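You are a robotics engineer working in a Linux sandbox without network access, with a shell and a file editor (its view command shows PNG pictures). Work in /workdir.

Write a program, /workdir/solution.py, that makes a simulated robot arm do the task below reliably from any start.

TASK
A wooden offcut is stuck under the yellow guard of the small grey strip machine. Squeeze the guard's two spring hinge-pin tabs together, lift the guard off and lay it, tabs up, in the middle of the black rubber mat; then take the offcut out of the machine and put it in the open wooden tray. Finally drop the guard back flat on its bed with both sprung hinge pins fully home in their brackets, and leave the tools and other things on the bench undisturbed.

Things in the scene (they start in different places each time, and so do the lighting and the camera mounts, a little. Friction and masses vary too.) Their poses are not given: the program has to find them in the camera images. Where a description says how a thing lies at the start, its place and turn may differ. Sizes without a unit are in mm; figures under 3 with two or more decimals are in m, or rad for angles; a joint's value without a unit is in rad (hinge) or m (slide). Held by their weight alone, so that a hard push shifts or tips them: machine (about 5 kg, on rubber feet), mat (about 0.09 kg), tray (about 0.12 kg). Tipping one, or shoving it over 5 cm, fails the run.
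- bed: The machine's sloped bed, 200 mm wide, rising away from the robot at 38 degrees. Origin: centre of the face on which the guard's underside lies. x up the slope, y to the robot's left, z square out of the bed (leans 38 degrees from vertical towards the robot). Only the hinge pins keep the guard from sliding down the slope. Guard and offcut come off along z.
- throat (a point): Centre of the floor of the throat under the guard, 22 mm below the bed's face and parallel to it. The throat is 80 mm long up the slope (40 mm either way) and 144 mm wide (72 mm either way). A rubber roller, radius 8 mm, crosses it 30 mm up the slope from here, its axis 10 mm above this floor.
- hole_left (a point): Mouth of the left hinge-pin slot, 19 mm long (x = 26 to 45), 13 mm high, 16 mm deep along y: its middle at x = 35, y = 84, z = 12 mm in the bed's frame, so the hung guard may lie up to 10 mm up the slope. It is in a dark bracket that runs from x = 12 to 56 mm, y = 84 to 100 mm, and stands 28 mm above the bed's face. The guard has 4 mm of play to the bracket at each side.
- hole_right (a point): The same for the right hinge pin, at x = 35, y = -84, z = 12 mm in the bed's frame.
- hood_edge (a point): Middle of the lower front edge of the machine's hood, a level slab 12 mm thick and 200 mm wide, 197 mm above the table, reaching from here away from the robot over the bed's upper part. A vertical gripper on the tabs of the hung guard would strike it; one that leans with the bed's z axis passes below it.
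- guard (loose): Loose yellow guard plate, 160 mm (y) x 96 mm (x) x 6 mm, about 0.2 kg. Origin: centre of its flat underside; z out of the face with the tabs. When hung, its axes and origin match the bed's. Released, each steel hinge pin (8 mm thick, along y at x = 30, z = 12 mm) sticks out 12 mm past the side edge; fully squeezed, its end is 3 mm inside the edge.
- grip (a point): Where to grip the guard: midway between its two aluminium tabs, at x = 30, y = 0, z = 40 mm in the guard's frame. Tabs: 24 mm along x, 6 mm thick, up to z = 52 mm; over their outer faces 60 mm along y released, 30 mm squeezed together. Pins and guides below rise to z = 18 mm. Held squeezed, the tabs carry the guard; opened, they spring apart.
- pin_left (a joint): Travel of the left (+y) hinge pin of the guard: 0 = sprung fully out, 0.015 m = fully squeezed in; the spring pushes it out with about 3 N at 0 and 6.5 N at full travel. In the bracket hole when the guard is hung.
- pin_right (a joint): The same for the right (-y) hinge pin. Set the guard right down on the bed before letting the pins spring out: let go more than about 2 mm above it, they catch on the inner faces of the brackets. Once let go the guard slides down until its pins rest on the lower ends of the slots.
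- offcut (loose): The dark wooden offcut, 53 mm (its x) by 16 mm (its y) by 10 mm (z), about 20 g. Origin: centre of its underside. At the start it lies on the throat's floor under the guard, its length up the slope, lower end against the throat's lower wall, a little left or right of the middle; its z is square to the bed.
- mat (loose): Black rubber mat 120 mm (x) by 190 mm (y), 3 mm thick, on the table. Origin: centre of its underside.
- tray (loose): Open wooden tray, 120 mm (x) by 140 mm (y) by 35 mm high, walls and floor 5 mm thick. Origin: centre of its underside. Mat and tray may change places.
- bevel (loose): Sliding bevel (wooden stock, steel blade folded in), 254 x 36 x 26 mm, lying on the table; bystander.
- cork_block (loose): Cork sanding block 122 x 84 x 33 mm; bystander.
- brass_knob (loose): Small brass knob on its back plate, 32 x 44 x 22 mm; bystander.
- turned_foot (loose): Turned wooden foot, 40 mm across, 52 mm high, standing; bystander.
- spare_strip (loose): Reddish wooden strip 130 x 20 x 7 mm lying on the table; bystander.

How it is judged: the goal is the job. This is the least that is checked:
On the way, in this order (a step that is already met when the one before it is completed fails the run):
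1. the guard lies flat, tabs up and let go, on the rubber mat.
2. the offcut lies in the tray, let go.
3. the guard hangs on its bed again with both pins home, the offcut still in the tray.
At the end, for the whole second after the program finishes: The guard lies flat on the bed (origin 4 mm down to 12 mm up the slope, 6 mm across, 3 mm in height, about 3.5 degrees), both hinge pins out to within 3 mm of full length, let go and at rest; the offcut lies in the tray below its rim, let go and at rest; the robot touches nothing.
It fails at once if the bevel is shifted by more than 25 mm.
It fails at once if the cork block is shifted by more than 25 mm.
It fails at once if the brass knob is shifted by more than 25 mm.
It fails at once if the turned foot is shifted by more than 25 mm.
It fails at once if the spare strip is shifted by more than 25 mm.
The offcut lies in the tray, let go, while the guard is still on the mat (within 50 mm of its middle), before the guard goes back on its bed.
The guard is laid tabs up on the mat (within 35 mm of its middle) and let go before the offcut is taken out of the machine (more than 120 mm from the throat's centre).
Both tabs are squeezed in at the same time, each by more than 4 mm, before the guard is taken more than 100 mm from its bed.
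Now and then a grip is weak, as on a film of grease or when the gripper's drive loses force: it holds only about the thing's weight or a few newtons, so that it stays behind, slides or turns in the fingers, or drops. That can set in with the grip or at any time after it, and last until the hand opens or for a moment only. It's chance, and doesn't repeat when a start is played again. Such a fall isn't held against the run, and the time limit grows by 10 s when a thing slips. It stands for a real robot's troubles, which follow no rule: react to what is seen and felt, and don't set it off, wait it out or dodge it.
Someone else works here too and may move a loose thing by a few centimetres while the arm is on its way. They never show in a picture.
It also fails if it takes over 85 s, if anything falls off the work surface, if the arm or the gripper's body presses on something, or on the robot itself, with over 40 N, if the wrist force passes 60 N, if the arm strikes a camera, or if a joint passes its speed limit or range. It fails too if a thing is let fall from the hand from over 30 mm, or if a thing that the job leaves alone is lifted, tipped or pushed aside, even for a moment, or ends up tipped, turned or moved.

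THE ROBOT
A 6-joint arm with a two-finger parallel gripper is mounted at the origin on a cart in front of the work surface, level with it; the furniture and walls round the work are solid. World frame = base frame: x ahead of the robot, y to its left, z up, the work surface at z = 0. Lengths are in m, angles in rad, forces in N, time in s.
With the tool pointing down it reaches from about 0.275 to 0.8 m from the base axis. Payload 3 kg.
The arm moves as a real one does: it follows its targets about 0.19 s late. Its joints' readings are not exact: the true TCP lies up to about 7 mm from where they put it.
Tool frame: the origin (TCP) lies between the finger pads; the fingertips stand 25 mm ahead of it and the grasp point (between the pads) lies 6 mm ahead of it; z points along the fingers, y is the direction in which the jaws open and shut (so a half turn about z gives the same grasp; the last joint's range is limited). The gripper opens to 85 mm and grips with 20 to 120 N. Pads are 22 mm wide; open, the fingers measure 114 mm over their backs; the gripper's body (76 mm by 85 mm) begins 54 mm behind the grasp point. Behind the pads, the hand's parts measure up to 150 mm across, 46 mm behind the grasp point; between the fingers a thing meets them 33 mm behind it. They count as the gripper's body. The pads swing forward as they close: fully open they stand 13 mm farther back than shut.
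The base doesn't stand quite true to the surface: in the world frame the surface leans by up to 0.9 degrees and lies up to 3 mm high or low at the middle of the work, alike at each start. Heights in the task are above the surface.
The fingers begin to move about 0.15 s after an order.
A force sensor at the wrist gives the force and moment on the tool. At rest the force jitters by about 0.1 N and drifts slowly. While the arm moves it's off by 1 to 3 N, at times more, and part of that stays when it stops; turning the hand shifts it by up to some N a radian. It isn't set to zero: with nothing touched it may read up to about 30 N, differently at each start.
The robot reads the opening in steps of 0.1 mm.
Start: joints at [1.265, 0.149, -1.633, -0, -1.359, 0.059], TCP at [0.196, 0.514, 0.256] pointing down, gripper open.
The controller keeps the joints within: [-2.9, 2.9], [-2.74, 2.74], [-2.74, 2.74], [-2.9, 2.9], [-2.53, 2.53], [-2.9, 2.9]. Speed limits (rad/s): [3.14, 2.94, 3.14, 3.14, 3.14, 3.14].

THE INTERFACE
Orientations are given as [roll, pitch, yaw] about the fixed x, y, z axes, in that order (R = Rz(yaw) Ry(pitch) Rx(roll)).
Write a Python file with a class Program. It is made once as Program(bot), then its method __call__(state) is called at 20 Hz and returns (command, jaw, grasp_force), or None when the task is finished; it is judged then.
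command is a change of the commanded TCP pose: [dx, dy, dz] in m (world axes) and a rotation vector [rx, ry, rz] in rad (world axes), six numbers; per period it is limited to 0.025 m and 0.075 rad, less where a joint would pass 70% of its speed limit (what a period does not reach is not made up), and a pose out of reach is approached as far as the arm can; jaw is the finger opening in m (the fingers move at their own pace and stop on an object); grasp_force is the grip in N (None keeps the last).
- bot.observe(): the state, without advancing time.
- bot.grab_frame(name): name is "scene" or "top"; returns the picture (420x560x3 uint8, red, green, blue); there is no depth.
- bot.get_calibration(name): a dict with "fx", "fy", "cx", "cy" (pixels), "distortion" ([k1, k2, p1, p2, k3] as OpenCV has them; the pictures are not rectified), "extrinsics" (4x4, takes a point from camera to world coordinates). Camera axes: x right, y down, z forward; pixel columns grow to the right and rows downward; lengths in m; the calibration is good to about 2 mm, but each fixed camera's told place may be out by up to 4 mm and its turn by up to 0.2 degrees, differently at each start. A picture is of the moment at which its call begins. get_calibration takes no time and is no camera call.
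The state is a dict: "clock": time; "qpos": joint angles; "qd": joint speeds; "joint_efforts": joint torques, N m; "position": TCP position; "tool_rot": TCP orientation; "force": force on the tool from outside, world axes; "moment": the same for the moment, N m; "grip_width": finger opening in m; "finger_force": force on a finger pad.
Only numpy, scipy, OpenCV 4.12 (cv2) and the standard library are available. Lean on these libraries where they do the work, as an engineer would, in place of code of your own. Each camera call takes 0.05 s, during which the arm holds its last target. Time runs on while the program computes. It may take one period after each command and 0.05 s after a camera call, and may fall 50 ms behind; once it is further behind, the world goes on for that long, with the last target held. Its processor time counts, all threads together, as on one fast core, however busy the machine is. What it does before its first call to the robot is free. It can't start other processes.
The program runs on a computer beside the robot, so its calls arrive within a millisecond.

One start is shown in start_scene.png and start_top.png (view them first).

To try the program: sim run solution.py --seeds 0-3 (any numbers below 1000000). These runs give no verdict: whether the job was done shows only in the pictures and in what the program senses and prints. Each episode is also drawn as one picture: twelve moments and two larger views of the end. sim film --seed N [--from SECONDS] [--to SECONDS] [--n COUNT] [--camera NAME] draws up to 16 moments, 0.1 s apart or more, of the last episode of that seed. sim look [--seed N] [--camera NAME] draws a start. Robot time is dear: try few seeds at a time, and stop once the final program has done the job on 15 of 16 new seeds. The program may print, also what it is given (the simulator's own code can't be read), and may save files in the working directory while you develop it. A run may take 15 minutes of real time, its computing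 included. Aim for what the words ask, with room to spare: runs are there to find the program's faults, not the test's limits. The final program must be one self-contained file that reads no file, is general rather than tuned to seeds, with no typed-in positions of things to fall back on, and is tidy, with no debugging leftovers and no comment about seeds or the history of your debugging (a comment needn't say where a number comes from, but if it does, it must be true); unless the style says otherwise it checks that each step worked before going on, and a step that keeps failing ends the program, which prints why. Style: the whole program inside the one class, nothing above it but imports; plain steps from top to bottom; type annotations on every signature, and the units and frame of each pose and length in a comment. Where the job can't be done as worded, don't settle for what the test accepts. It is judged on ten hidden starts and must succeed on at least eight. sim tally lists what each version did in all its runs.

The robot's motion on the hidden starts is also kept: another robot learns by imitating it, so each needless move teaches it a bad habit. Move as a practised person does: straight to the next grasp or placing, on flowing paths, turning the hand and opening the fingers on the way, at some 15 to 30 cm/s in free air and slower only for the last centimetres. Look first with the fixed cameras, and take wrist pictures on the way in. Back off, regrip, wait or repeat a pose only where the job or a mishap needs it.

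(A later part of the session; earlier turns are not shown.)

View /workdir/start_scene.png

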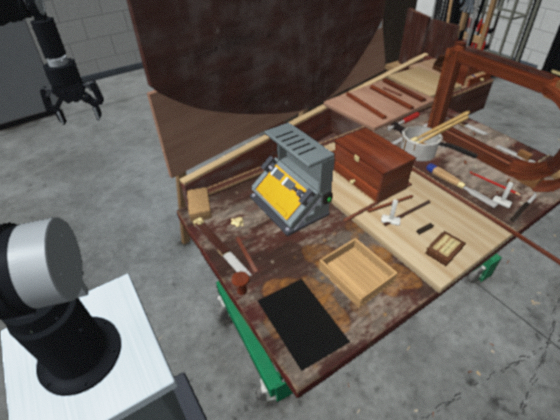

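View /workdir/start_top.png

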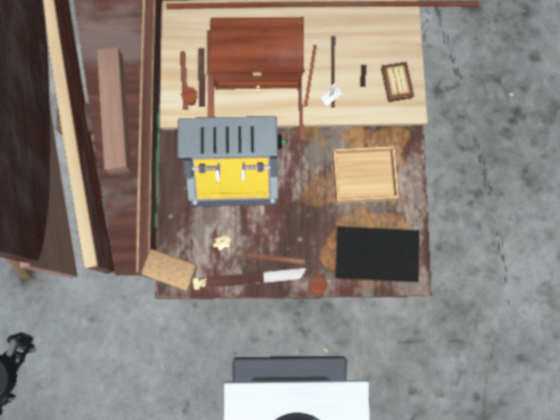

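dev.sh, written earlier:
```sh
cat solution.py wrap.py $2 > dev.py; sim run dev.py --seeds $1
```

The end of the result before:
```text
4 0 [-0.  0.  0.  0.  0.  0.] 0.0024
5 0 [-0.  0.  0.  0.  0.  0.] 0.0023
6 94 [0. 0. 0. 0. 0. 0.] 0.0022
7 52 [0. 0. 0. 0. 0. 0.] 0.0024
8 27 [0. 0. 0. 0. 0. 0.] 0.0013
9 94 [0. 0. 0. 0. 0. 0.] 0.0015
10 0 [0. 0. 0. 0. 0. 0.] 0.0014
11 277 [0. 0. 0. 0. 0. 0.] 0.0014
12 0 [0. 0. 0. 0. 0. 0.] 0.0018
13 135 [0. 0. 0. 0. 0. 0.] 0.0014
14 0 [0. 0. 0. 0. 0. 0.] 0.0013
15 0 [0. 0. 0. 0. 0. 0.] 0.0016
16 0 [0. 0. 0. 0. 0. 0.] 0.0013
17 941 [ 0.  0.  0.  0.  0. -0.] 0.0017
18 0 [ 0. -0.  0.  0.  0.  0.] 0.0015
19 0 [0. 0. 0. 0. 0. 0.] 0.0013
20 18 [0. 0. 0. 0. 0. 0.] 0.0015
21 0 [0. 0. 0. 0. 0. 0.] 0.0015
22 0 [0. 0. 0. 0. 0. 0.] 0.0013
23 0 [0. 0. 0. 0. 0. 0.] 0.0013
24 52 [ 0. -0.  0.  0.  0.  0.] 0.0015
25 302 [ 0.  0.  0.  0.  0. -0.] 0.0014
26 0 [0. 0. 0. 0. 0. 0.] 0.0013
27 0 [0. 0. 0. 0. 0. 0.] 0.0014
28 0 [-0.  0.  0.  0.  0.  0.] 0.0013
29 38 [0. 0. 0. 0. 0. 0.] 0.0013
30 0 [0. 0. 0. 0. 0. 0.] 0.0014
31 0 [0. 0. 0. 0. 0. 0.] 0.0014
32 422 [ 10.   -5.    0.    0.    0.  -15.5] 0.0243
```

```bash
cd /workdir && sim run solution.py --seeds 100 && sim run solution.py --seeds 110 && sim tally | tail -3; sim film --seed 110 --from 5.5 --to 19 --n 8 --camera scene
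```

```text
seed 100: ran (25.85 s)
  peaks (forces smoothed over 0.04 s; joint_speed as a share of its limit): {'wrist_N': 30.28, 'joint_speed': 0.35}
  printed:
    Done: the offcut is in the tray and the guard hangs with both pins home.
seed 100 drawn, picture: /workdir/pics/film_63_100.png
1 run
seed 110: ran (25.2 s)
  peaks (forces smoothed over 0.04 s; joint_speed as a share of its limit): {'wrist_N': 32.77, 'joint_speed': 0.42}
  printed:
    Done: the offcut is in the tray and the guard hangs with both pins home.
seed 110 drawn, picture: /workdir/pics/film_64_110.png
1 run
version 13, dev.py: 1 runs, on seeds 100; peak wrist force 31 N, highest fall 1 mm, largest shift of a thing to be left alone 0 mm
version 14, dev.py: 1 runs, on seeds 110; peak wrist force 33 N, highest fall 2 mm, largest shift of a thing to be left alone 3 mm
version 15, solution.py as it stands: 2 runs, on seeds 100,110; peak wrist force 33 N, highest fall 2 mm, largest shift of a thing to be left alone 0 mm
picture: /workdir/pics/part_4_110.png
```

View /workdir/pics/part_4_110.png

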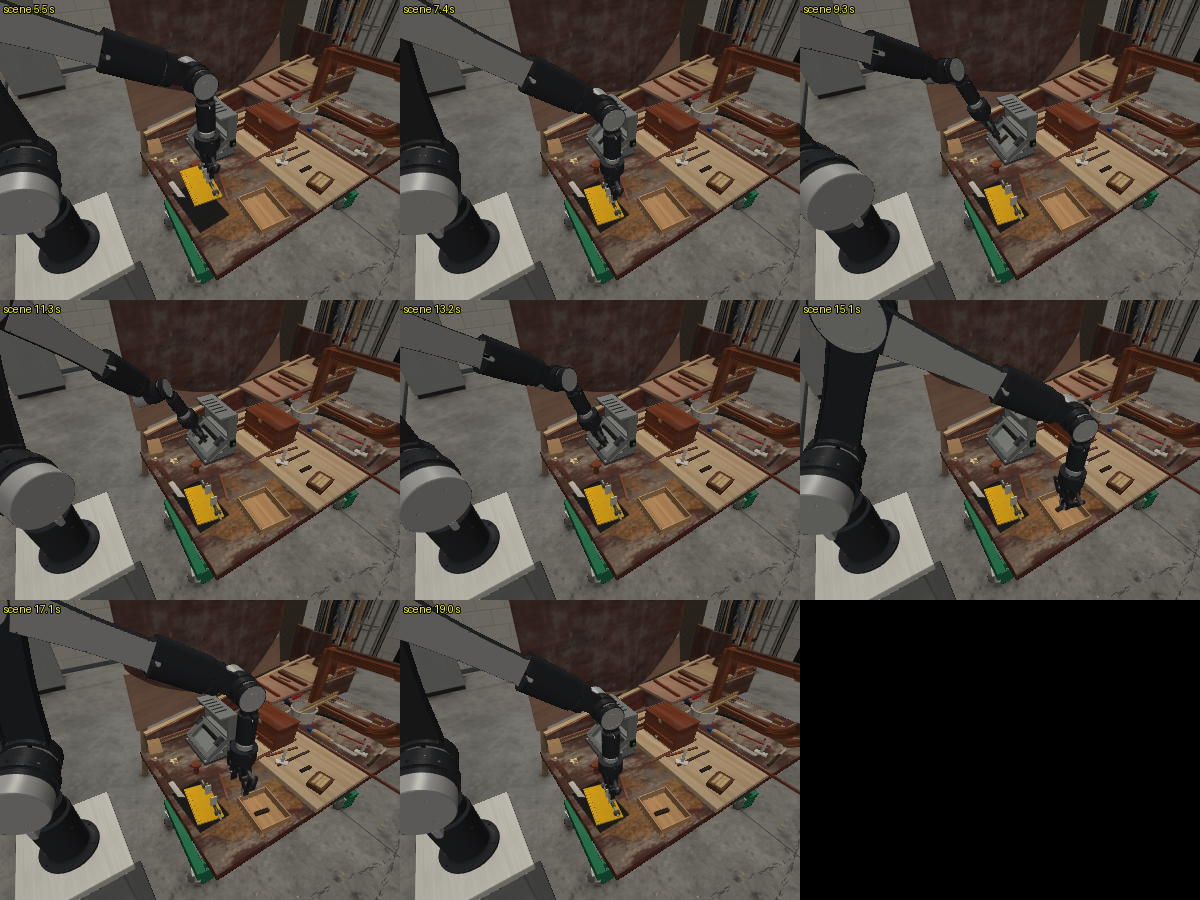

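```bash
cd /workdir && sim run solution.py --seeds 200-207; sim tally | tail -1
```

```text
seed 200: ran (27.2 s)
  peaks (forces smoothed over 0.04 s; joint_speed as a share of its limit): {'wrist_N': 30.5, 'joint_speed': 0.54}
  printed:
    guard_to_bed, try 1: the guard is not seated between the brackets.
    Done: the offcut is in the tray and the guard hangs with both pins home.
seed 201: ran (25.3 s)
  peaks (forces smoothed over 0.04 s; joint_speed as a share of its limit): {'wrist_N': 35.65, 'joint_speed': 0.53}
  printed:
    Done: the offcut is in the tray and the guard hangs with both pins home.
seed 202: ran (23.75 s)
  peaks (forces smoothed over 0.04 s; joint_speed as a share of its limit): {'wrist_N': 38.87, 'joint_speed': 0.3}
  printed:
    Done: the offcut is in the tray and the guard hangs with both pins home.
seed 203: ran (25.75 s)
  peaks (forces smoothed over 0.04 s; joint_speed as a share of its limit): {'wrist_N': 33.42, 'joint_speed': 0.48}; upsets: ['mat was moved 23 mm at 5.3 s']
  printed:
    Done: the offcut is in the tray and the guard hangs with both pins home.
seed 204: ran (27.05 s)
  peaks (forces smoothed over 0.04 s; joint_speed as a share of its limit): {'wrist_N': 35.33, 'joint_speed': 0.53}
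  printed:
    Done: the offcut is in the tray and the guard hangs with both pins home.
seed 205: ran (26.5 s)
  peaks (forces smoothed over 0.04 s; joint_speed as a share of its limit): {'wrist_N': 35.64, 'joint_speed': 0.5}; upsets: ['mat was moved 21 mm at 5.0 s']
  printed:
    Done: the offcut is in the tray and the guard hangs with both pins home.
seed 206: ran (24.75 s)
  peaks (forces smoothed over 0.04 s; joint_speed as a share of its limit): {'wrist_N': 33.84, 'joint_speed': 0.49}; upsets: ['mat was moved 22 mm at 5.2 s']
  printed:
    Done: the offcut is in the tray and the guard hangs with both pins home.
seed 207: ran (24.8 s)
  peaks (forces smoothed over 0.04 s; joint_speed as a share of its limit): {'wrist_N': 28.12, 'joint_speed': 0.36}; upsets: ['mat was moved 16 mm at 4.5 s']
  printed:
    Done: the offcut is in the tray and the guard hangs with both pins home.
seed 200 drawn, picture: /workdir/pics/film_72_200.png
seed 201 drawn, picture: /workdir/pics/film_72_201.png
seed 202 drawn, picture: /workdir/pics/film_72_202.png
seed 203 drawn, picture: /workdir/pics/film_72_203.png
seed 204 drawn, picture: /workdir/pics/film_72_204.png
seed 205 drawn, picture: /workdir/pics/film_72_205.png
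seed 206 drawn, picture: /workdir/pics/film_72_206.png
seed 207 drawn, picture: /workdir/pics/film_72_207.png
8 run
version 15, solution.py as it stands: 10 runs, on seeds 100,110,200-207; peak wrist force 39 N, highest fall 3 mm, largest shift of a thing to be left alone 0 mm
```

```bash
cd /workdir && cat wrap.py; sh dev.sh 200
```

```text


import pickle, time, os
Base = Program
def fmt(T): return 'None' if T is None else str(np.r_[T[:3,3]*1000,Rotation.from_matrix(T[:3,:3]).as_euler('xyz',degrees=True)])
def newlog():
    for k in range(1,999):
        try: return k,open('/workdir/logs/%03d.pkl'%k,'xb',0)
        except FileExistsError: pass
class Program(Base):
    def __init__(s, bot):
        np.set_printoptions(precision=1,suppress=True,linewidth=170)
        k,s.f=newlog();print('log',k);s.k=k;s.looks=[];s.put('cal',{n:bot.get_calibration(n) for n in('scene','top')})
        super().__init__(bot)
    def put(s,*a): s.f.write(pickle.dumps(a))
    def say(s,*a): print('%5.2f'%s.state['clock'],*a)
    def look(s,*a,**k):
        if s.views: return s.views
        v=super().look(*a,**k)
        s.looks.append(0);s.put('look',(s.state['clock'],[(w.camera,w.image.astype(np.uint8),w.tool,w.robot) for w in v],s.bed,dict(s.projection)));return v
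    def fit_guard(s,*a,**k):
        r=super().fit_guard(*a,**k)
        held=len(a)>3 and a[3]
        if VERBOSE and s.state['clock']>.5 and k.get('blurs')!=(6,): s.say('L%d'%(len(s.looks)-1),'held' if held else 'guard',fmt(r[0]),'pins',r[1]*1000,'mis %.3f'%r[2],'| bed',fmt(np.linalg.inv(s.bed)@(a[0][-1].tool@r[0] if held else r[0])))
        return r
    def find_rectangle(s,*a,**k):
        r=super().find_rectangle(*a,**k)
        if VERBOSE and len(a[4])>1: s.say('L%d'%(len(s.looks)-1),'rect',a[1],fmt(r[0]),'%.2f'%r[1])
        return r
    def touch(s,*a,**k):
        r=yield from super().touch(*a,**k)
        s.say('touch',r,s.state['position']*1000,'short of goal %.1f'%(1000*np.linalg.norm(a[0][:3,3]-s.state['position'])))
        return r
    def follow_machine(s):
        b=s.bed;super().follow_machine()
        if b is not s.bed: s.say('MACHINE MOVED',fmt(np.linalg.inv(b)@s.bed))
    def find_offcut(s,*a):
        r=super().find_offcut(*a)
        s.say('offcut',fmt(r),'| floor',fmt(None if r is None else np.linalg.inv(a[0])@r));return r
    def __call__(s,st):
        c=None
        try:
            c=super().__call__(st)
            c=inject(s,st,c)
        except Exception:
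            import traceback;print(traceback.format_exc())
        s.put('log',(st,c,s.sent,s.holding))
        if c is None: s.say('end');s.look()
        return c
VERBOSE=True
def inject(s,st,c): return c
seed 200: ran (27.3 s)
  peaks (forces smoothed over 0.04 s; joint_speed as a share of its limit): {'wrist_N': 30.5, 'joint_speed': 0.54}
  printed:
    log 33
     0.05 L0 rect (0.12, 0.19) [ 560. -111.    3.    0.    0.    5.] 1.23
     0.05 L0 rect (0.12, 0.14) [ 413. -219.   35.    0.    0.    0.] 1.30
     2.35 L1 guard [585.  138.3  64.3  -0.8 -39.1  -6.9] pins [-0.3  0.3] mis 0.008 | bed [ 0.  -0.3  0.3 -0.5 -1.1  0.3]
     3.65 L2 held [-31.1   0.1  49.9 180.    1.1   0. ] pins [15. 15.] mis 0.011 | bed [ 0.3 -0.2 -0.1  0.1 -1.3  0.4]
     5.40 L3 held [ -34.5    1.    47.9 -180.     1.     0. ] pins [15. 15.] mis 0.010 | bed [ -16.7 -224.1   66.2    6.4   28.    11.7]
     5.40 L3 rect (0.12, 0.19) [ 557.3 -114.3    3.     0.     0.    10. ] 0.80
     5.75 L4 held [ -35.5    2.2   45.5 -180.     3.     0. ] pins [15. 15.] mis 0.006 | bed [  13.8 -243.5   24.3    9.    32.4   14.6]
     5.75 L4 rect (0.12, 0.19) [ 557.  -111.3    3.     0.     0.    10. ] 0.81
     7.20 touch True [ 595.5 -105.6   49. ] short of goal 25.5
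     7.25 L5 held [ -34.4    3.4   45.5 -180.     3.6    0. ] pins [15. 15.] mis 0.007 | bed [ -30.5 -251.5  -52.9    9.    33.3   14.7]
     8.40 L6 rect (0.053, 0.016) [579.6 123.2  43.4  -0.  -38.   -7.3] 1.32
     8.40 offcut [585.  122.8  37.5  -0.  -38.   -7.3] | floor [ -1.4 -15.7  -0.   -0.    0.    0. ]
     9.65 L7 rect (0.12, 0.19) [ 557.  -111.3    3.     0.     0.     5. ] 0.59
     9.65 L7 guard [ 563.3 -110.2    2.4    1.2   -2.9    5.1] pins [-0.2 -0.3] mis 0.006 | bed [ -30.1 -249.5  -54.6   10.3   34.1   15. ]
    10.00 L8 rect (0.053, 0.016) [596.8 117.2  57.4  21.3 -32.2 -43.5] 0.49
    10.00 offcut [598.7 120.1  48.4  10.5 -36.7 -24.6] | floor [ 17.6  -0.9  -0.   -0.    0.  -13.8]
    11.60 touch True [576.4 124.2  59.8] short of goal 10.3
    13.95 L9 rect (0.12, 0.14) [ 410. -222.   35.    0.    0.    0.] 1.36
    14.25 L10 rect (0.12, 0.14) [ 410. -222.   35.    0.    0.    0.] 1.14
    15.55 touch False [ 413.2 -218.8   34.8] short of goal 0.9
    16.45 L11 rect (0.053, 0.016) [ 393. -223.   13.    0.    0.    0.] 0.59
    16.45 offcut [ 399.3 -223.     5.     0.     0.     0. ] | floor [-13.7  -4.    0.    0.    0.    0. ]
    17.30 L12 guard [ 562.6 -111.     3.3    1.6   -2.5    5.3] pins [ 0.3 -0.2] mis 0.006 | bed [ -30.  -250.4  -53.6   10.9   34.5   15.3]
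    18.65 L13 held [ -30.2    2.3   49.7 -180.     4.9    0. ] pins [15. 15.] mis 0.011 | bed [ -29.8 -251.2  -54.7    9.2   32.    15. ]
    20.95 L14 held [ -29.4   -0.2   52.3 -180.    -1.9    0. ] pins [15. 15.] mis 0.014 | bed [ 6.4  1.2 49.6 -0.   6.8  0. ]
    21.60 touch True [572.5 145.8 148.2] short of goal 31.6
    21.65 L15 held [ -29.1   -1.9   53.8 -180.     0.3   -0. ] pins [15. 15.] mis 0.029 | bed [11.9  7.6 18.2  0.4 -0.8  0.3]
    guard_to_bed, try 1: the guard is not seated between the brackets.
    22.80 L16 held [-29.7  -1.3  53.8 180.   -1.8   0. ] pins [15. 15.] mis 0.012 | bed [ 4.8  2.4 50.9  0.2  1.7 -0. ]
    24.15 touch True [580.3 138.5 127.8] short of goal 7.5
    24.20 L17 held [-28.7  -0.8  52.3 180.    0.    0. ] pins [15. 15.] mis 0.016 | bed [ 6.9  0.2  0.7  0.  -0.1  0. ]
    25.70 L18 guard [584.7 136.7  64.4  -0.5 -38.9  -7.1] pins [-0.4  0.3] mis 0.012 | bed [ 0.1 -2.   0.5 -0.4 -0.9  0.2]
    25.70 L18 guard [584.5 136.6  64.3  -0.5 -38.5  -7.1] pins [-0.8  0.5] mis 0.009 | bed [-0.1 -2.1  0.4 -0.3 -0.5  0.2]
    Done: the offcut is in the tray and the guard hangs with both pins home.
    25.90 end
seed 200 drawn, picture: /workdir/pics/film_73_200.png
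1 run
```

```bash
cd /workdir && cat show.py; python3 show.py 33 t 20.3 24.5
```

```text
import pickle,sys,numpy as np,cv2
from scipy.spatial.transform import Rotation as Ro
np.set_printoptions(precision=1,suppress=True,linewidth=170)
from ld import load
log,looks,cal=load(sys.argv[1])
if sys.argv[2]=='t':
    F0=None
    for st,c,sent,h in log:
        if float(sys.argv[3])<=st['clock']<=float(sys.argv[4]):
            R=Ro.from_euler('xyz',st['tool_rot']).as_matrix()
            if F0 is None:F0=st['force'],st['moment']
            print('%.2f'%st['clock'],st['position']*1000,'lead',R.T@(sent[:3,3]-st['position'])*1000,'F',R.T@(st['force']-F0[0]),'M',R.T@(st['moment']-F0[1])*100,'w %.1f ff %.1f'%(st['grip_width']*1000,st['finger_force']),c and c[1:],h)
else:
    ids=[int(a) for a in sys.argv[3:]] or range(len(looks));t=[]
    for i in ids:
        r=[]
        for n,im,T,m in looks[i][1]:
            im=im[...,::-1].copy()
            if sys.argv[2]=='m':cv2.drawContours(im,cv2.findContours(m,cv2.RETR_LIST,cv2.CHAIN_APPROX_NONE)[0],-1,(0,255,0),1)
            r.append(im[110:380,200:470] if n=='scene' else im[70:340,170:440])
        r=cv2.resize(np.hstack(r),None,fx=1.6,fy=1.6,interpolation=cv2.INTER_CUBIC);cv2.putText(r,'L%d %.1f'%(i,looks[i][0]),(5,20),0,.7,(255,255,255),2);t.append(r)
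    if len(t)%2:t.append(0*t[0])
    cv2.imwrite('z.png',np.vstack([np.hstack(t[i:i+2]) for i in range(0,len(t),2)]))
20.30 [517.1  45.  169.8] lead [ 12.3 -59.4  -0.6] F [0. 0. 0.] M [0. 0. 0.] w 28.8 ff 19.9 (0.015, 20.0) guard
20.35 [520.7  57.  171.8] lead [ 11.7 -59.7  -0.2] F [ 1.4 -0.3 -1.2] M [ 2.4 -1.7  0.5] w 28.8 ff 19.9 (0.015, 20.0) guard
20.40 [524.4  69.  174.8] lead [ 10.2 -57.8   1.9] F [ 0.4 -0.4 -1.8] M [ 1.7 -6.3  0.1] w 28.8 ff 19.9 (0.015, 20.0) guard
20.45 [528.4  81.1 178.4] lead [  7.8 -53.8   5.5] F [ 1.8 -2.3 -4.5] M [ 1.6 -6.2  0.7] w 28.8 ff 19.9 (0.015, 20.0) guard
20.50 [532.3  93.1 181.5] lead [  5.2 -47.7   9.6] F [ 2.1 -0.6 -3.3] M [ 5.  -6.3  0.7] w 28.8 ff 20.0 (0.015, 20.0) guard
20.55 [536.  104.6 183.7] lead [  2.9 -40.1  13.9] F [ 1.3  0.8 -1.8] M [ 7.2 -7.8  0.6] w 28.8 ff 20.0 (0.015, 20.0) guard
20.60 [539.3 114.9 184.5] lead [  1.3 -31.5  17.5] F [ 1.9 -0.6 -3.3] M [ 8.9 -9.8  2. ] w 28.8 ff 20.0 (0.015, 20.0) guard
20.65 [542.  123.7 183.9] lead [  0.3 -22.5  20.3] F [ 0.7 -0.9 -1.9] M [ 11.8 -11.    2.4] w 28.8 ff 20.0 (0.015, 20.0) guard
20.70 [544.4 130.6 181.8] lead [  0.1 -15.4  21.5] F [ 0.8 -1.7 -1.1] M [ 11.6 -12.9   1.9] w 28.8 ff 20.0 (0.015, 20.0) guard
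20.75 [546.5 135.5 178.8] lead [  0.7 -10.3  21.3] F [ 1.6 -1.8 -2.1] M [ 11.9 -14.8   1.7] w 28.8 ff 20.0 (0.015, 20.0) guard
20.80 [548.5 138.6 175.3] lead [ 1.4 -7.  20. ] F [ 1.4 -0.2 -1.5] M [  8.2 -20.4   1.7] w 28.8 ff 19.9 (0.015, 20.0) guard
20.85 [550.9 140.5 172.2] lead [ 1.4 -4.8 18.3] F [ 1.4  0.3 -0.5] M [  7.2 -19.    1.7] w 28.8 ff 19.9 (0.015, 20.0) guard
20.90 [553.5 141.8 169.5] lead [ 0.2 -2.7 17.6] F [ 2.3  1.1 -0.7] M [  2.5 -17.    1.2] w 28.8 ff 19.9 (0.015, 20.0) guard
21.05 [559.4 145.7 162.1] lead [-1.   2.3  9.3] F [ 0.7 -0.2 -1.6] M [  4.6 -17.4   1.9] w 28.8 ff 19.9 (0.015, 20.0) guard
21.10 [560.2 146.2 160.3] lead [-1.5  3.4  8.5] F [ 0.9 -0.2 -1.1] M [ -0.3 -29.1   1.9] w 28.8 ff 19.9 (0.015, 20.0) guard
21.15 [562.4 146.9 160.5] lead [-4.   4.8  8.8] F [ 1.2 -0.6 -0.6] M [  0.8 -29.    0.8] w 28.8 ff 19.9 (0.015, 20.0) guard
21.20 [565.2 147.8 161.7] lead [-7.8  6.4  9.8] F [ 3.2 -1.2 -1. ] M [  6.8 -10.7   1.3] w 28.8 ff 20.0 (0.015, 20.0) guard
21.25 [566.7 147.8 161.4] lead [-9.4  6.9 10.9] F [ 2.8 -1.2 -1.4] M [  5.8 -12.7   2.1] w 28.8 ff 20.0 (0.015, 20.0) guard
21.30 [566.9 147.1 159.5] lead [-8.8  6.4 12. ] F [ 1.7 -0.7 -1.6] M [  2.7 -19.2   2.6] w 28.8 ff 20.0 (0.015, 20.0) guard
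21.35 [566.7 146.3 157.1] lead [-7.3  5.6 13.6] F [ 1.2 -0.5 -1.4] M [  0.9 -23.6   1.7] w 28.8 ff 19.9 (0.015, 20.0) guard
21.40 [566.8 146.  155.2] lead [-6.3  5.3 15.5] F [ 1.2 -0.6 -1.6] M [  5.7 -30.7   1. ] w 28.8 ff 19.9 (0.015, 20.0) guard
21.45 [567.5 145.9 153.9] lead [-6.3  5.2 17.5] F [ 1.5 -0.5 -2. ] M [  1.6 -25.6   1.7] w 28.8 ff 20.0 (0.015, 20.0) guard
21.50 [568.8 145.8 152.3] lead [-6.5  5.3 18.4] F [ 1.8 -0.6 -3.1] M [ -3.3 -26.9   0.7] w 28.8 ff 20.1 (0.015, 20.0) guard
21.55 [570.7 145.8 150.5] lead [0. 0. 0.] F [  2.    1.4 -12.4] M [ 46.8 -31.3  -0.7] w 28.8 ff 22.7 (0.015, 20.0) guard
21.60 [572.5 145.8 148.2] lead [-0.7  0.   0.6] F [  3.2   2.9 -15.6] M [ 48.  -16.4   4.1] w 28.8 ff 28.7 (0.015, 20.0) None
21.75 [573.4 145.8 146.3] lead [-0.2  0.2 -2.3] F [  3.3   2.2 -19.4] M [95.6  3.6 14.3] w 28.8 ff 33.9 (0.015, 20.0) None
21.80 [573.3 145.9 147. ] lead [-0.6  0.3 -2.5] F [  1.3   1.1 -16.6] M [101.5 -34.4  -1.1] w 28.8 ff 31.8 (0.015, 20.0) None
21.85 [573.4 146.  147.3] lead [-0.8  0.3 -3.2] F [  1.    0.6 -15.7] M [100.  -47.7  -7.8] w 28.8 ff 31.2 (0.015, 20.0) None
21.90 [573.4 146.  147.3] lead [-0.8  0.3 -4.1] F [  1.    0.6 -15.7] M [101.2 -47.8  -7.8] w 28.8 ff 31.2 (0.015, 20.0) None
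21.95 [573.4 146.  147.3] lead [-0.8  0.3 -4. ] F [  0.8   0.5 -15.5] M [101.2 -49.6  -7.7] w 28.8 ff 31.2 (0.015, 20.0) None
22.00 [573.4 146.1 147.7] lead [-1.   0.5 -3.7] F [ -0.2   1.3 -14.6] M [ 74.8 -70.3 -15.4] w 28.8 ff 30.3 (0.015, 20.0) None
22.05 [573.3 146.2 148.5] lead [-1.7  0.9 -5. ] F [ -0.2  -0.4 -12.5] M [ 85.9 -71.9 -15.6] w 28.8 ff 28.6 (0.015, 20.0) guard
22.10 [573.3 146.4 149.2] lead [-2.6  1.6 -8.3] F [  0.3  -0.  -10.9] M [ 71.5 -65.2 -13.9] w 28.8 ff 27.1 (0.015, 20.0) guard
22.15 [573.3 146.6 149.8] lead [ -3.7   2.6 -13.6] F [ 0.7 -0.8 -8.5] M [ 67.3 -59.4 -10.5] w 28.8 ff 25.8 (0.015, 20.0) guard
22.20 [573.2 146.7 150.9] lead [ -5.3   3.9 -20.4] F [ 1.7 -0.9 -6.3] M [ 51.8 -46.8  -6.6] w 28.8 ff 23.7 (0.015, 20.0) guard
22.25 [572.6 146.6 152.9] lead [ -7.1   5.  -25.4] F [ 3.4 -0.6 -0.5] M [ -3.3 -13.8   2.2] w 28.8 ff 20.6 (0.015, 20.0) guard
22.30 [570.3 146.1 155.3] lead [ -7.8   5.4 -28. ] F [ 3.9  0.3 -0.2] M [  6.1 -19.    1.1] w 28.8 ff 20.7 (0.015, 20.0) guard
22.35 [566.1 145.3 158.2] lead [ -7.3   5.  -26.2] F [ 2.1 -0.4 -0.1] M [  3.1 -25.    1.5] w 28.8 ff 20.7 (0.015, 20.0) guard
22.40 [561.2 144.6 162.1] lead [ -6.5   4.4 -20.4] F [ 1.3 -0.3 -0.8] M [  3.  -27.8   0.9] w 28.8 ff 20.7 (0.015, 20.0) guard
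22.45 [556.7 144.3 166.6] lead [ -6.2   3.9 -12. ] F [ 1.3 -0.9 -1.2] M [  3.1 -27.1   1.3] w 28.8 ff 20.7 (0.015, 20.0) guard
22.50 [552.9 144.  170.7] lead [-5.9  3.2 -2.2] F [ 2.5 -0.4 -1.4] M [  5.  -23.9   1.6] w 28.8 ff 20.7 (0.015, 20.0) guard
22.55 [550.  143.8 173.6] lead [-5.4  2.6  5.6] F [ 1.7 -0.1 -1.9] M [  3.5 -24.9   2.2] w 28.8 ff 20.7 (0.015, 20.0) guard
22.60 [548.3 143.5 174.7] lead [-4.9  2.1 10.7] F [ 2.2 -0.8 -1.8] M [  3.  -25.4   2.4] w 28.8 ff 20.7 (0.015, 20.0) guard
22.65 [547.7 143.2 174.2] lead [-4.1  1.7 13.2] F [ 0.9  0.  -0.4] M [ -3.6 -38.6   0.9] w 28.8 ff 20.7 (0.015, 20.0) guard
22.70 [547.5 143.1 173.3] lead [-3.4  1.6 14.7] F [ 2.8  0.1 -1.6] M [  2.7 -17.5   1.7] w 28.8 ff 20.7 (0.015, 20.0) guard
22.75 [547.4 143.5 170.9] lead [-1.6  1.8 16.8] F [ 2.4  0.1 -1.3] M [  0.1 -25.7   1.7] w 28.8 ff 20.7 (0.015, 20.0) guard
22.90 [549.7 143.5 161.4] lead [ 2.6  2.  10.2] F [ 1.3 -0.2 -0.5] M [  4.7 -24.9   1. ] w 28.8 ff 20.7 (0.015, 20.0) guard
22.95 [550.1 142.5 159. ] lead [ 3.7  1.  10.5] F [ 1.2 -0.9 -0.9] M [  3.4 -25.6   1.5] w 28.8 ff 20.7 (0.015, 20.0) guard
23.00 [550.8 141.6 156.9] lead [ 4.5  0.1 11.1] F [ 1.2 -0.5 -1. ] M [ -0.7 -31.4   1.3] w 28.8 ff 20.7 (0.015, 20.0) guard
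23.05 [552.3 141.1 155.3] lead [ 4.4 -0.3 12. ] F [ 1.4 -0.6 -0.9] M [  1.6 -27.7   1.3] w 28.8 ff 20.7 (0.015, 20.0) guard
23.10 [554.4 140.9 154.1] lead [ 3.5 -0.3 13. ] F [ 2.  -0.1 -1.1] M [  2.9 -25.4   2.2] w 28.8 ff 20.7 (0.015, 20.0) guard
23.15 [556.8 140.7 152.9] lead [ 2.4 -0.2 14.2] F [ 1.7 -0.7 -0.4] M [  2.9 -24.5   1.8] w 28.8 ff 20.7 (0.015, 20.0) guard
23.20 [559.1 140.6 151.5] lead [ 1.4 -0.  15.2] F [ 1.5 -0.2 -0.6] M [  3.7 -23.1   2.7] w 28.8 ff 20.7 (0.015, 20.0) guard
23.25 [561.4 140.4 149.6] lead [ 0.8  0.1 15.9] F [ 1.9 -1.  -0.5] M [  4.5 -23.9   2.3] w 28.8 ff 20.7 (0.015, 20.0) guard
23.30 [563.6 140.1 147.3] lead [ 0.4  0.1 15.7] F [ 1.9 -0.8 -0.7] M [  4.4 -24.4   1.5] w 28.8 ff 20.7 (0.015, 20.0) guard
23.35 [565.8 139.8 144.8] lead [ 0.2  0.1 14.9] F [ 2.6 -0.8 -0.1] M [  3.8 -24.4   1.7] w 28.8 ff 20.7 (0.015, 20.0) guard
23.40 [568.  139.5 142.2] lead [ 0.   0.1 13.5] F [ 2.6 -1.1 -1.3] M [  3.8 -25.4   1.3] w 28.8 ff 20.7 (0.015, 20.0) guard
23.45 [570.1 139.2 139.5] lead [ 0.1  0.  11.6] F [ 1.8 -0.9 -0.8] M [  4.5 -23.9   2.4] w 28.8 ff 20.7 (0.015, 20.0) guard
23.50 [572.  138.9 137.1] lead [ 0.1 -0.   9.4] F [ 1.9 -1.2 -1.7] M [  2.7 -24.8   2.3] w 28.8 ff 20.7 (0.015, 20.0) guard
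23.55 [573.6 138.7 134.9] lead [ 0.1 -0.1  7.1] F [ 2.3 -0.8 -1.2] M [  3.6 -24.5   1.2] w 28.8 ff 20.7 (0.015, 20.0) guard
23.60 [575.  138.5 133.1] lead [ 0.1 -0.1  5.3] F [ 2.5 -0.9 -1.5] M [  2.8 -25.1   2.7] w 28.8 ff 20.7 (0.015, 20.0) guard
23.65 [576.  138.3 131.7] lead [ 0.1 -0.1  4. ] F [ 2.1 -0.7 -1.3] M [  3.3 -24.7   1.8] w 28.8 ff 20.7 (0.015, 20.0) guard
23.70 [576.8 138.2 130.7] lead [ 0.1 -0.1  3.2] F [ 2.2 -0.7 -1.1] M [  2.6 -24.9   1.5] w 28.8 ff 20.7 (0.015, 20.0) guard
23.75 [577.5 138.2 130.2] lead [-0.1 -0.1  2.8] F [ 1.9 -0.2 -1.1] M [  3.2 -24.6   1.6] w 28.8 ff 20.7 (0.015, 20.0) guard
23.80 [577.9 138.2 129.8] lead [-0.2  0.   2.7] F [ 2.  -0.6 -1.2] M [  3.5 -24.4   1.9] w 28.8 ff 20.7 (0.015, 20.0) guard
23.85 [578.3 138.3 129.5] lead [-0.3  0.1  2.6] F [ 1.7 -0.4 -1.2] M [  3.1 -24.2   2.9] w 28.8 ff 20.7 (0.015, 20.0) guard
23.90 [578.7 138.3 129.2] lead [-0.5  0.2  2.6] F [ 2.  -0.3 -1.2] M [  4.  -25.1   1.6] w 28.8 ff 20.7 (0.015, 20.0) guard
23.95 [579.  138.3 128.9] lead [-0.5  0.3  2.6] F [ 2.1 -0.6 -1.5] M [  3.3 -25.4   1.5] w 28.8 ff 20.7 (0.015, 20.0) guard
24.00 [579.3 138.3 128.6] lead [-0.5  0.3  2.6] F [ 2.1 -0.8 -3.4] M [ -2.9 -27.3   1.1] w 28.8 ff 20.7 (0.015, 20.0) guard
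24.05 [579.7 138.4 128.4] lead [-0.6  0.4  2.7] F [ 1.7 -1.5 -5.2] M [ -9.2 -30.9   3.8] w 28.8 ff 20.8 (0.015, 20.0) guard
24.10 [580.  138.5 128.1] lead [0. 0. 0.] F [ 1.1 -2.  -7. ] M [-10.7 -32.7   6. ] w 28.8 ff 21.0 (0.015, 20.0) guard
24.15 [580.3 138.5 127.8] lead [-0.1  0.1  0. ] F [ 1.4 -2.2 -9.4] M [-20.7 -35.3   6.2] w 28.8 ff 21.4 (0.037, 20.0) None
24.30 [580.5 138.6 127.6] lead [-0.2  0.2  0.2] F [  0.9  -1.8 -10.1] M [-29.6 -38.5   6.5] w 28.8 ff 21.5 (0.037, 20.0) None
24.35 [580.5 138.6 127.6] lead [-0.1  0.2  0.7] F [  1.1  -1.8 -10.1] M [-30.2 -38.8   7.1] w 28.8 ff 21.5 (0.037, 20.0) None
24.40 [580.5 138.6 127.6] lead [-0.1  0.2  1.4] F [  1.2  -2.  -10.1] M [-30.5 -38.8   6.5] w 28.8 ff 21.5 (0.037, 20.0) None
24.45 [580.5 138.5 127.6] lead [-0.1  0.2  2.2] F [ 2.3 -1.  -2.4] M [  0.1 -22.6   2.9] w 34.7 ff 5.9 (0.037, 20.0) None
24.50 [580.6 138.5 127.7] lead [-0.2  0.1  2.9] F [ 2.2 -0.5 -1.6] M [  4.8 -25.6   1.1] w 37.0 ff 5.6 (0.08, 20.0) None
```

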